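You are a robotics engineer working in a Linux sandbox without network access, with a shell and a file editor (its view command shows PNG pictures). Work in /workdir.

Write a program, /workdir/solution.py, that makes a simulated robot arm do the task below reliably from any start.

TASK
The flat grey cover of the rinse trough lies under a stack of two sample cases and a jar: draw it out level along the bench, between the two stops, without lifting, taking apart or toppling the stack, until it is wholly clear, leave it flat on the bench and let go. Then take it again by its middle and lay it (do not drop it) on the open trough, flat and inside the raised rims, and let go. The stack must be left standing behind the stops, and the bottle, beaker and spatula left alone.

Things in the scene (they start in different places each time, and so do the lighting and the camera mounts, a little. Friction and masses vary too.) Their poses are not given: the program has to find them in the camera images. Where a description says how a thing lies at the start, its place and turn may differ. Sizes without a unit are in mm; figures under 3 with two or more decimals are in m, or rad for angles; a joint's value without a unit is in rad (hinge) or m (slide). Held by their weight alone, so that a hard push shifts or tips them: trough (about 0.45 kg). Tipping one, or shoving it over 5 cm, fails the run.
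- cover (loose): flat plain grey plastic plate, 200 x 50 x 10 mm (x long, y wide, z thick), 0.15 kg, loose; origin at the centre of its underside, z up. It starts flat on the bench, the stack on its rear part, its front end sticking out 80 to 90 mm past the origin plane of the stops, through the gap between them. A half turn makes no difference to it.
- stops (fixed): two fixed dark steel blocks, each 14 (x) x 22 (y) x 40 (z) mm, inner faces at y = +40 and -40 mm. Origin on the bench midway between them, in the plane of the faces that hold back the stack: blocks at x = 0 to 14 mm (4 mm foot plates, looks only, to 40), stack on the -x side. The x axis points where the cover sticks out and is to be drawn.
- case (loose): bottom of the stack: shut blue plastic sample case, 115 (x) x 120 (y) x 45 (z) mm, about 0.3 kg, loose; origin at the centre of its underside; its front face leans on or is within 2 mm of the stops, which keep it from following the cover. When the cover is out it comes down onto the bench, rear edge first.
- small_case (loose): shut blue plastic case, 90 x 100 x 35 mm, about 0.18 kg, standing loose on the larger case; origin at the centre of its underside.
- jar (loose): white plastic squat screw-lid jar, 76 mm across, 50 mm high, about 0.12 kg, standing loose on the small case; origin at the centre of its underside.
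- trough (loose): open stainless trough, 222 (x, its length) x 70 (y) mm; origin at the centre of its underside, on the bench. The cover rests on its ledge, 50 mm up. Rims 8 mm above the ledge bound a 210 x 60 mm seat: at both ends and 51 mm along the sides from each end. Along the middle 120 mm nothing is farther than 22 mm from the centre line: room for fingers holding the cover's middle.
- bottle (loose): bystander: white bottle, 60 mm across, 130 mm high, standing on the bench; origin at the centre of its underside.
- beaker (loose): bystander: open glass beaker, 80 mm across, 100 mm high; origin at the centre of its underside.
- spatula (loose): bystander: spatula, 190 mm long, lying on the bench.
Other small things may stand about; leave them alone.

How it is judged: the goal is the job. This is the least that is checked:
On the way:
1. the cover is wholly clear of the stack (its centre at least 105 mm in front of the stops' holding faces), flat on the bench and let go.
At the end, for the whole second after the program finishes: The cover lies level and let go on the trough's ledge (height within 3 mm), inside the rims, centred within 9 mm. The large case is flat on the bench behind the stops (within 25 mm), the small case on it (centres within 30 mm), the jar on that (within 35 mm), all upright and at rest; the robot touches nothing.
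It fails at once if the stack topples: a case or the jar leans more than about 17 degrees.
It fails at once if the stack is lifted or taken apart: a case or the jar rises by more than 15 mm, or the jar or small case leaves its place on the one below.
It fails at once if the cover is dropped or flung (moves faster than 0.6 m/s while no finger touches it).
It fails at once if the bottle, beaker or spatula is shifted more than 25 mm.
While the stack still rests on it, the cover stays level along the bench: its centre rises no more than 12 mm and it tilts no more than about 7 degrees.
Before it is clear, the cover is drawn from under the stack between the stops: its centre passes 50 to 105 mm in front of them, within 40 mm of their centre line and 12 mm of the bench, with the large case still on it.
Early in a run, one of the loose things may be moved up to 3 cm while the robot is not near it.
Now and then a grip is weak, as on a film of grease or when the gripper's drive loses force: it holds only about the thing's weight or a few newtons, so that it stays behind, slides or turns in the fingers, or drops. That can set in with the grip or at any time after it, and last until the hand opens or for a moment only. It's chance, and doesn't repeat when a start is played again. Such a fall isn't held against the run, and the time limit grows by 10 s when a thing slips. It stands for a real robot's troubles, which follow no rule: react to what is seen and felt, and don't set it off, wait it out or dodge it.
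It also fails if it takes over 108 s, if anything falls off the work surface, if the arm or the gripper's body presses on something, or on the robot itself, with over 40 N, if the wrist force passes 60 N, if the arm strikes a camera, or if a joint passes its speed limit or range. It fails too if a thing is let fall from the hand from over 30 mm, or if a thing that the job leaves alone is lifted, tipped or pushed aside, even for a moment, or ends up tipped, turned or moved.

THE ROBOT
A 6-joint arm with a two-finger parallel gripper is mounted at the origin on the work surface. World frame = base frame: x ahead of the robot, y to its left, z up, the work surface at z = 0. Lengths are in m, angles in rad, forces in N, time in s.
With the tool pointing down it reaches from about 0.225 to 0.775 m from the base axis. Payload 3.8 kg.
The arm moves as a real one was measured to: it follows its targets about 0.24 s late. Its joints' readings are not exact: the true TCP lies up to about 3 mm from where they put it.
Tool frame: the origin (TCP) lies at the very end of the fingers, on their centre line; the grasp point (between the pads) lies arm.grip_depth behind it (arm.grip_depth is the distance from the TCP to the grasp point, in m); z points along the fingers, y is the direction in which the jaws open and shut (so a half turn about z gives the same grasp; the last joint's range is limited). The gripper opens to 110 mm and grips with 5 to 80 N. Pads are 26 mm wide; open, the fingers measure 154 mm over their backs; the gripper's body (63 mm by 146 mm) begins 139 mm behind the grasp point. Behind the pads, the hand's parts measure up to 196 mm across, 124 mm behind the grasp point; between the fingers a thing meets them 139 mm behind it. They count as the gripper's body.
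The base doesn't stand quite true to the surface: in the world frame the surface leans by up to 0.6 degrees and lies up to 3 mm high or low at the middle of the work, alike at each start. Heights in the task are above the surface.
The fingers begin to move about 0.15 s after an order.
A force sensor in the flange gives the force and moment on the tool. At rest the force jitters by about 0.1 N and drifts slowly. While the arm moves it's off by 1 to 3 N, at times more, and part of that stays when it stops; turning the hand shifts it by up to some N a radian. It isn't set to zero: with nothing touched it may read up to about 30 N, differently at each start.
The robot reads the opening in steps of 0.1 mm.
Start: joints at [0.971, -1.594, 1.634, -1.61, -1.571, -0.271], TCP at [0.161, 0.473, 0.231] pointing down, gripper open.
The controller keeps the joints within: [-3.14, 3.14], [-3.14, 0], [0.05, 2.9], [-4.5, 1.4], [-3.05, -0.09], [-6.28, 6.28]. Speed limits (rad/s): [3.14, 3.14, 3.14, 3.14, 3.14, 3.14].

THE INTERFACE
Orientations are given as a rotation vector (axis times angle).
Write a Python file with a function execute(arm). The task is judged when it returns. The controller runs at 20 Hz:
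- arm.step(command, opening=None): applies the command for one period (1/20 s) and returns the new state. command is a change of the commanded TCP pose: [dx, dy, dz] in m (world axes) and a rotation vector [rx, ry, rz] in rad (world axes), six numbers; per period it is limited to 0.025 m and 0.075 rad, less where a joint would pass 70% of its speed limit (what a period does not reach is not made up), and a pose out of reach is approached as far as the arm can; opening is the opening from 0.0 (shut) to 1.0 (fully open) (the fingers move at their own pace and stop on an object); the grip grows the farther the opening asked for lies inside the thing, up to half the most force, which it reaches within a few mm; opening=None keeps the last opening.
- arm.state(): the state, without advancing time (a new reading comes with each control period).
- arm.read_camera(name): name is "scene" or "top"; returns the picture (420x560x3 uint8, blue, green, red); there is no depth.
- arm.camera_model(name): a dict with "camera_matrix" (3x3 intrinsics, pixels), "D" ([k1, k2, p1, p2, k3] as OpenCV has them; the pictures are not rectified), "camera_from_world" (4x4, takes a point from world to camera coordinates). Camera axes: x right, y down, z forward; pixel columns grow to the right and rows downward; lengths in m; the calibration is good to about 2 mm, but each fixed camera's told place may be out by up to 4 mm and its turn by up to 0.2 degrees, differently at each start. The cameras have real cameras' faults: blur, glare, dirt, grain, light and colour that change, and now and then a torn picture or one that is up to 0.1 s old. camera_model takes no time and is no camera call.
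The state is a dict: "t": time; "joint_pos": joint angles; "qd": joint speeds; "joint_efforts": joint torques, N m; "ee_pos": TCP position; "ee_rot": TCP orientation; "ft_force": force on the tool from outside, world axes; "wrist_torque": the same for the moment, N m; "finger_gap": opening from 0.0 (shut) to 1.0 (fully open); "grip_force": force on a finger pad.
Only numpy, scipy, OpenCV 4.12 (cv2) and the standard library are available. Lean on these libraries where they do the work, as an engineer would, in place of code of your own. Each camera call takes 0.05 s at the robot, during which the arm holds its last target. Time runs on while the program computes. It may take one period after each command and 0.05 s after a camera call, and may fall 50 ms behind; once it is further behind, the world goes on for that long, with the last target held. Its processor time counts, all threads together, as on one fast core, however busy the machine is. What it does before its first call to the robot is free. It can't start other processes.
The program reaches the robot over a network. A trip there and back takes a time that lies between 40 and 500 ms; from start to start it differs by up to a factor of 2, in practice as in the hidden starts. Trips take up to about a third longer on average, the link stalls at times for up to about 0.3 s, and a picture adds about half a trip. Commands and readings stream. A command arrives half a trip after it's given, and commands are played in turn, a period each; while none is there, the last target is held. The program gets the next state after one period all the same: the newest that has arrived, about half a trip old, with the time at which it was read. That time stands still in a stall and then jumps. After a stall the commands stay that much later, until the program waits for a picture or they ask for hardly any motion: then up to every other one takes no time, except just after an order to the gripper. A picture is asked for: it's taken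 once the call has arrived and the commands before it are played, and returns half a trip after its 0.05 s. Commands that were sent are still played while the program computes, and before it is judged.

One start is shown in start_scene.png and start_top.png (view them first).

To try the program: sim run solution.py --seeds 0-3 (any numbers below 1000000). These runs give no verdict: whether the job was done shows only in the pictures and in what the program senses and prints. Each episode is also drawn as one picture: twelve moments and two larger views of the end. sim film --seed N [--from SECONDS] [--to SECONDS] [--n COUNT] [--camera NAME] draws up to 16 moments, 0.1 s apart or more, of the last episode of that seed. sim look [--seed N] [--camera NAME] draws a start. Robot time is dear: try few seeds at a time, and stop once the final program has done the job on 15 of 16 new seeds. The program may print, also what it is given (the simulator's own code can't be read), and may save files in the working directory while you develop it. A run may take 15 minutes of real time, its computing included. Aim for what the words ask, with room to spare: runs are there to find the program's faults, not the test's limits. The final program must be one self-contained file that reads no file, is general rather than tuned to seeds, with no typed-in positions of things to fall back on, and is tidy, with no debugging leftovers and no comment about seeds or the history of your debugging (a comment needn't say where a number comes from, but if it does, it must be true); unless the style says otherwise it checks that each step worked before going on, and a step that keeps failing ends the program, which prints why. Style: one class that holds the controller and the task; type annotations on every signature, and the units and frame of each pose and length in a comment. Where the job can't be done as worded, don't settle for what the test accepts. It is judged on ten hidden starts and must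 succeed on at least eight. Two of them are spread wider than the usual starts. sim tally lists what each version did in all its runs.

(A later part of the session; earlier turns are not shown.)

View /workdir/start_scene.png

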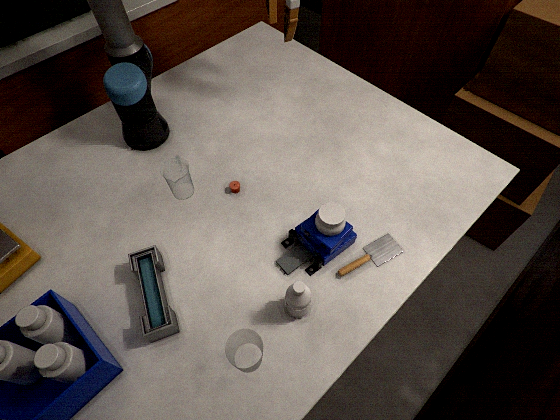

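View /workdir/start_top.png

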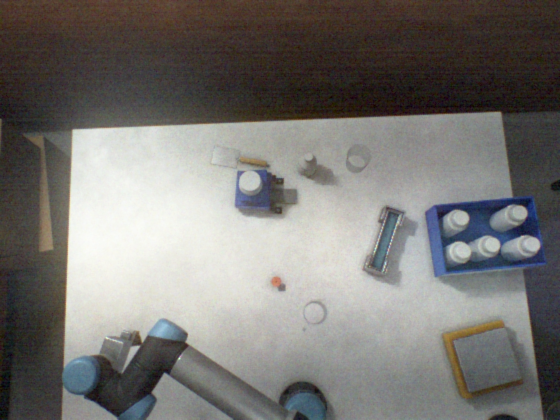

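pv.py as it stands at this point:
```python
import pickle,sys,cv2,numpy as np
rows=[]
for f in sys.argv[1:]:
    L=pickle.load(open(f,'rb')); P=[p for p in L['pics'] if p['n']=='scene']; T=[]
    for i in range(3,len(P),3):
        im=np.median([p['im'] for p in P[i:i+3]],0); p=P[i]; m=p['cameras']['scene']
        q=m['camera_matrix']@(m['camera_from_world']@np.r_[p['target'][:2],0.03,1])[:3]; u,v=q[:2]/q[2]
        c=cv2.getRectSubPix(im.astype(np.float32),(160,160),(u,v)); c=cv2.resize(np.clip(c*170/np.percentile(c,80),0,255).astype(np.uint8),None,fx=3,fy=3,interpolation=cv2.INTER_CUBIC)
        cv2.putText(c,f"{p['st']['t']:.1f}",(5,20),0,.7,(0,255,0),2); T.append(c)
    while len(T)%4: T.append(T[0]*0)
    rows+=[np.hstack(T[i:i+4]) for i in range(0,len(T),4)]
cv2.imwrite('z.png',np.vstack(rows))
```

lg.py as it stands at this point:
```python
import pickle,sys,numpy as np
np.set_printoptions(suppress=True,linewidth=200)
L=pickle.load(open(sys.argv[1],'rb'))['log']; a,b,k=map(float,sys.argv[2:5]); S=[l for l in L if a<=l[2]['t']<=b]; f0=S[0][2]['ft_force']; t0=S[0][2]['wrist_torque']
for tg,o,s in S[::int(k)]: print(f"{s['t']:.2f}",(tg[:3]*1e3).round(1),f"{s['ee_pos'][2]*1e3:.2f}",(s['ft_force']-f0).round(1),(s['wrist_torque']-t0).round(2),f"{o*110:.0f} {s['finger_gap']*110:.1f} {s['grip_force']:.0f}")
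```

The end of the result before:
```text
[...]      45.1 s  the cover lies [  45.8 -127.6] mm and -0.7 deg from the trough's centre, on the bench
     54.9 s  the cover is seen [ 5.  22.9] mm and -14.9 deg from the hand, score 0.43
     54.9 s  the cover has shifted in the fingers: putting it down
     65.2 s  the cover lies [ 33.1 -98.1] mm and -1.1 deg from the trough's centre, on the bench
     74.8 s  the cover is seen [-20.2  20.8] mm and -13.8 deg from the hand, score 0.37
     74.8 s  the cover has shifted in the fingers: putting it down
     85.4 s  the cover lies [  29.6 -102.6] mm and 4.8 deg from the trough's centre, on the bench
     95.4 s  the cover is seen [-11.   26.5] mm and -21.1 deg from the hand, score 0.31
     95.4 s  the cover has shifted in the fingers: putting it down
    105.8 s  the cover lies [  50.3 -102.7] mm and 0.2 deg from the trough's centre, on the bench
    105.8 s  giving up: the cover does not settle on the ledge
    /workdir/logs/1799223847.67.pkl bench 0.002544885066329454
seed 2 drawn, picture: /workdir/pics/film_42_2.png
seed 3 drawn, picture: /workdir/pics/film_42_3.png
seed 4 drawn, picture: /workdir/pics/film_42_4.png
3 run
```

```bash
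cd /workdir; python3 rp.py logs/*.pkl; cp z.png z1.png; python3 pv.py logs/1799223847.67.pkl logs/1799223806.30.pkl;  python3 lg.py logs/1799223806.30.pkl 42 44.8 2; python3 lg.py logs/1799223817.80.pkl 43.5 46.5 2; python3 lg.py logs/1799223847.67.pkl 28 34 5
```

View /workdir/z1.png

View /workdir/z.png

```text
logs/1799223623.25.pkl 48.1 [-2.1  2.6  0. ] [-1.1  0.9 -0.3] 0.79
logs/1799223623.25.pkl 87.2 [-6.1  1.1  3.4] [-10.1   1.9   0.5] 0.78
logs/1799223806.30.pkl 47.3 [-4.7  0.7  0. ] [-2.   0.2 -0.8] 0.79
logs/1799223817.80.pkl 49.1 [12.4 -0.   0. ] [10.   0.3 -0.1] 0.91
logs/1799223817.80.pkl 65.8 [6.6 1.4 0. ] [2.8 0.9 0.2] 0.86
42.02 [ 581.2 -122.9   64.9] 65.10 [0. 0. 0.] [0. 0. 0.] 35 47.2 40
42.12 [ 581.2 -122.9   64.3] 65.05 [ 0.2 -0.   0.1] [0.   0.   0.01] 35 47.2 40
42.23 [ 581.2 -122.9   63.7] 65.03 [ 0.1  0.1 -0.2] [ 0. -0.  0.] 35 47.2 40
42.33 [ 581.2 -122.9   63.1] 64.93 [-0.   0.1  0.1] [-0.   -0.01  0.01] 35 47.2 40
42.42 [ 581.2 -122.9   62.9] 64.60 [ 0.4  0.2 -0.5] [ 0.02 -0.01  0.02] 35 47.2 40
42.52 [ 581.2 -122.9   62.6] 64.14 [ 0.4 -0.  -0.2] [ 0.01 -0.    0.01] 35 47.2 40
42.62 [ 581.2 -122.9   62.1] 63.61 [ 0.   0.2 -0.6] [-0.    0.    0.01] 35 47.2 40
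42.73 [ 581.2 -122.9   61.6] 63.17 [ 0.1  0.2 -0.4] [-0.   -0.    0.01] 35 47.2 40
42.83 [ 581.2 -122.9   61.2] 62.85 [ 0.3 -0.  -0.1] [ 0.   -0.    0.01] 35 47.2 40
42.92 [ 581.2 -122.9   60.9] 62.47 [ 0.3  0.1 -0.3] [0. 0. 0.] 35 47.2 40
43.02 [ 581.2 -122.9   60.5] 62.07 [ 0.1 -0.  -0.4] [-0.01 -0.02  0.01] 35 47.2 40
43.12 [ 581.2 -122.9   60.1] 61.62 [0.4 0.4 0.3] [-0.01 -0.01  0.01] 35 47.2 40
43.23 [ 581.2 -122.9   59.6] 61.27 [0.2 0.1 1.2] [-0.02 -0.02  0.01] 35 47.2 40
43.33 [ 581.2 -122.9   59.3] 60.90 [-0.2 -0.1  1.6] [-0.01 -0.02  0.  ] 35 47.2 40
43.43 [ 581.2 -122.9   58.9] 60.54 [-0.3  0.2  1.4] [-0.01 -0.03  0.01] 35 47.2 40
43.52 [ 581.2 -122.9   58.5] 60.24 [-0.6  0.2  2.1] [-0.03 -0.04  0.01] 35 47.2 40
43.63 [ 581.2 -122.9   58.2] 59.79 [-0.5 -0.2  2.2] [ 0.   -0.02  0.02] 35 47.2 40
43.73 [ 581.2 -122.9   57.8] 59.45 [-0.8  0.5  2.3] [ 0.02 -0.01  0.02] 35 47.2 40
43.83 [ 581.2 -122.9   57.5] 59.07 [-0.6 -0.1  1.9] [ 0.02 -0.02  0.01] 35 47.2 40
43.93 [ 581.2 -122.9   57.1] 58.73 [-0.6  0.5  2.1] [ 0.03 -0.02  0.03] 35 47.2 40
44.03 [ 581.2 -122.9   56.7] 58.36 [-0.5  0.4  2.3] [ 0.02 -0.05  0.03] 35 47.2 40
44.12 [ 581.2 -122.9   56.4] 58.19 [-1.3  0.7  6. ] [0.07 0.26 0.  ] 35 47.2 40
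44.23 [ 581.2 -122.9   58.5] 58.08 [-2.4  1.   9.8] [ 0.11  0.53 -0.01] 64 47.2 40
44.33 [ 581.2 -122.9   58.5] 57.99 [-2.5  1.3 13.1] [ 0.14  0.8  -0.02] 64 47.2 40
44.42 [ 581.2 -122.9   58.5] 58.00 [-2.4  1.2 12.4] [ 0.09  0.71 -0.02] 64 47.2 40
44.52 [ 581.2 -122.9   58.5] 58.23 [ 0.6 -0.6  3.3] [-0.16 -0.29  0.02] 64 47.7 14
44.63 [ 581.2 -122.9   58.5] 58.15 [0.3 0.3 0.9] [0.01 0.03 0.02] 64 61.9 0
44.73 [ 581.2 -122.9   58.5] 58.34 [ 0.4 -0.2  0.9] [0.01 0.02 0.01] 64 63.8 0
43.53 [ 492.4 -230.7   64.4] 65.75 [0. 0. 0.] [0. 0. 0.] 35 47.2 40
43.64 [ 492.4 -230.7   63.8] 65.68 [-0.4  0.   0.2] [-0. -0.  0.] 35 47.2 40
43.74 [ 492.4 -230.7   63.7] 65.38 [-0.4  0.3  0.3] [ 0.01 -0.01 -0.01] 35 47.2 40
43.84 [ 492.4 -230.7   63.4] 64.93 [-0.2  0.3  0.4] [ 0.01 -0.01 -0.  ] 35 47.2 40
43.93 [ 492.4 -230.7   62.9] 64.45 [-0.3 -0.2  0.2] [0.01 0.   0.  ] 35 47.2 40
44.04 [ 492.4 -230.7   62.4] 63.99 [-0.7 -0.   0.1] [ 0.01  0.   -0.01] 35 47.2 40
44.13 [ 492.4 -230.7   62. ] 63.70 [-0.1 -0.3  0. ] [ 0.01 -0.02 -0.01] 35 47.2 40
44.23 [ 492.4 -230.7   61.7] 63.37 [-0.2  0.  -0.5] [-0.    0.    0.01] 35 47.2 40
44.33 [ 492.4 -230.7   61.4] 62.95 [-0.1  0.1  0.1] [0.01 0.   0.  ] 35 47.2 40
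44.43 [ 492.4 -230.7   61. ] 62.53 [-0.6  0.1  0.6] [ 0.03 -0.02  0.  ] 35 47.2 40
44.53 [ 492.4 -230.7   60.5] 62.16 [-0.7 -0.1  1.1] [ 0.06 -0.02  0.01] 35 47.2 40
44.63 [ 492.4 -230.7   60.2] 61.82 [-0.3  0.5  1.4] [ 0.06 -0.04  0.01] 35 47.2 40
44.73 [ 492.4 -230.7   59.8] 61.49 [-0.4  0.6  1.8] [ 0.08 -0.03  0.03] 35 47.2 40
44.83 [ 492.4 -230.7   59.5] 61.12 [-0.9  0.6  2. ] [ 0.1  -0.04  0.03] 35 47.2 40
44.93 [ 492.4 -230.7   59.1] 60.76 [-1.2 -0.1  2.3] [ 0.12 -0.04  0.03] 35 47.2 40
45.04 [ 492.4 -230.7   58.8] 60.38 [-1.1 -0.   2.9] [ 0.13 -0.04  0.03] 35 47.2 40
45.13 [ 492.4 -230.7   58.4] 60.06 [-0.7  0.7  2.7] [ 0.12 -0.02  0.04] 35 47.2 40
45.23 [ 492.4 -230.7   58.1] 59.71 [-1.3  0.1  3.1] [ 0.13 -0.01  0.03] 35 47.2 40
45.33 [ 492.4 -230.7   57.7] 59.36 [-1.3  0.4  2.9] [ 0.12 -0.03  0.03] 35 47.2 40
45.44 [ 492.4 -230.7   57.4] 58.96 [-1.   0.4  2.7] [ 0.13 -0.01  0.04] 35 47.2 40
45.54 [ 492.4 -230.7   57. ] 58.61 [-1.   0.2  2.6] [ 0.13 -0.    0.03] 35 47.2 40
45.64 [ 492.4 -230.7   56.6] 58.27 [-0.9  0.   3. ] [0.14 0.   0.04] 35 47.2 40
45.73 [ 492.4 -230.7   56.3] 57.96 [-0.8 -0.2  2.4] [0.14 0.   0.03] 35 47.2 40
45.84 [ 492.4 -230.7   56. ] 57.62 [-1.4  1.1  6.2] [0.32 0.22 0.05] 35 47.2 40
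45.94 [ 492.4 -230.7   57.9] 57.54 [-2.3  1.6 10.1] [0.5  0.49 0.05] 64 47.2 40
46.04 [ 492.4 -230.7   57.9] 57.45 [-3.2  1.4 13.9] [0.69 0.8  0.04] 64 47.2 40
46.13 [ 492.4 -230.7   57.9] 57.38 [-4.1  2.4 17.7] [0.86 1.07 0.05] 64 47.2 40
46.23 [ 492.4 -230.7   57.9] 57.47 [-2.3  0.8 11.7] [0.46 0.52 0.04] 64 47.2 40
46.34 [ 492.4 -230.7   57.9] 57.56 [-0.2  0.2  1. ] [0.02 0.02 0.  ] 64 53.9 0
46.43 [ 492.4 -230.7   57.9] 57.59 [-0.4 -0.1  1.7] [ 0.02 -0.01  0.01] 64 62.5 0
28.00 [504.5  66.5   2.6] 4.32 [0. 0. 0.] [0. 0. 0.] 80 80.0 0
28.26 [504.5  66.5   1.7] 3.35 [-0.2 -0.5 -0.5] [ 0.    0.02 -0.01] 80 80.0 0
28.52 [504.5  66.5   0.8] 2.42 [ 0.1 -0.3 -0. ] [-0.01  0.    0.01] 80 80.0 0
28.76 [504.5  66.5  -0.1] 1.52 [ 0.3 -0.1 -0.5] [0.   0.01 0.01] 80 80.0 0
29.02 [504.5  66.5  -0.9] 0.77 [-1.8  0.1  4.9] [ 0.03  0.42 -0.01] 80 80.0 3
29.27 [504.5  66.5   2.1] 0.28 [-5.   0.6 13.5] [ 0.09  1.46 -0.02] 80 80.0 7
29.52 [504.5  66.5   2.1] 1.29 [-0.8 -0.5  0.1] [-0.02  0.14  0.  ] 35 80.0 0
29.77 [504.5  66.5   2.1] 1.97 [-0.3 -0.2 -0.8] [-0.    0.02 -0.01] 35 60.2 0
30.02 [504.5  66.5   2.1] 2.05 [ 0.2 -0.5 -1.5] [-0.01 -0.02 -0.01] 35 47.2 40
30.27 [504.5  66.5  14.6] 2.05 [ 0.4 -0.4 -1.7] [-0.   -0.01  0.01] 35 47.2 40
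30.52 [504.5  66.5  41.5] 5.17 [ 0.4 -0.2 -2.9] [-0.    0.   -0.01] 35 47.2 40
30.77 [504.5  66.5  66.8] 21.69 [ 0.5 -0.4 -2.4] [0.   0.01 0.  ] 35 47.2 40
31.02 [504.4  66.1  75.1] 47.49 [-0.1 -0.4 -3. ] [-0.02  0.01  0.  ] 35 47.2 40
31.27 [503.2  53.7  75.1] 67.99 [ 0.  -0.2 -2.3] [-0.01  0.01 -0.  ] 35 47.2 40
31.52 [500.5  27.4  75.1] 74.11 [ 0.3  0.2 -2.3] [ 0.06 -0.01 -0.01] 35 47.2 40
31.77 [496.9  -7.9  75.1] 74.90 [ 0.1 -0.1 -2.2] [ 0.05 -0.01 -0.01] 35 47.2 40
32.02 [492.9 -47.1  75.1] 75.00 [ 2.1 -0.5 -1.4] [ 0.04 -0.04 -0.04] 35 47.2 40
32.27 [489.  -85.3  75.1] 75.01 [ 2.3 -1.6 -2.7] [-0.01 -0.08 -0.05] 35 47.2 40
32.52 [ 485.7 -117.6   75.1] 75.01 [ 2.8 -1.3 -2.8] [-0.03 -0.14 -0.07] 35 47.2 40
32.77 [ 483.6 -138.9   75.1] 75.01 [ 4.8 -1.4 -1.7] [-0.05 -0.16 -0.1 ] 35 47.2 40
33.01 [ 483.  -144.9   75.1] 75.01 [ 5.3 -2.1 -2.5] [-0.05 -0.18 -0.12] 35 47.2 40
33.27 [ 483.  -144.9   75.1] 75.00 [ 5.9 -2.  -2.3] [-0.04 -0.21 -0.12] 35 47.2 40
33.52 [ 483.  -144.9   75.1] 75.00 [ 6.  -0.9 -2.1] [ 0.   -0.21 -0.12] 35 47.2 40
```

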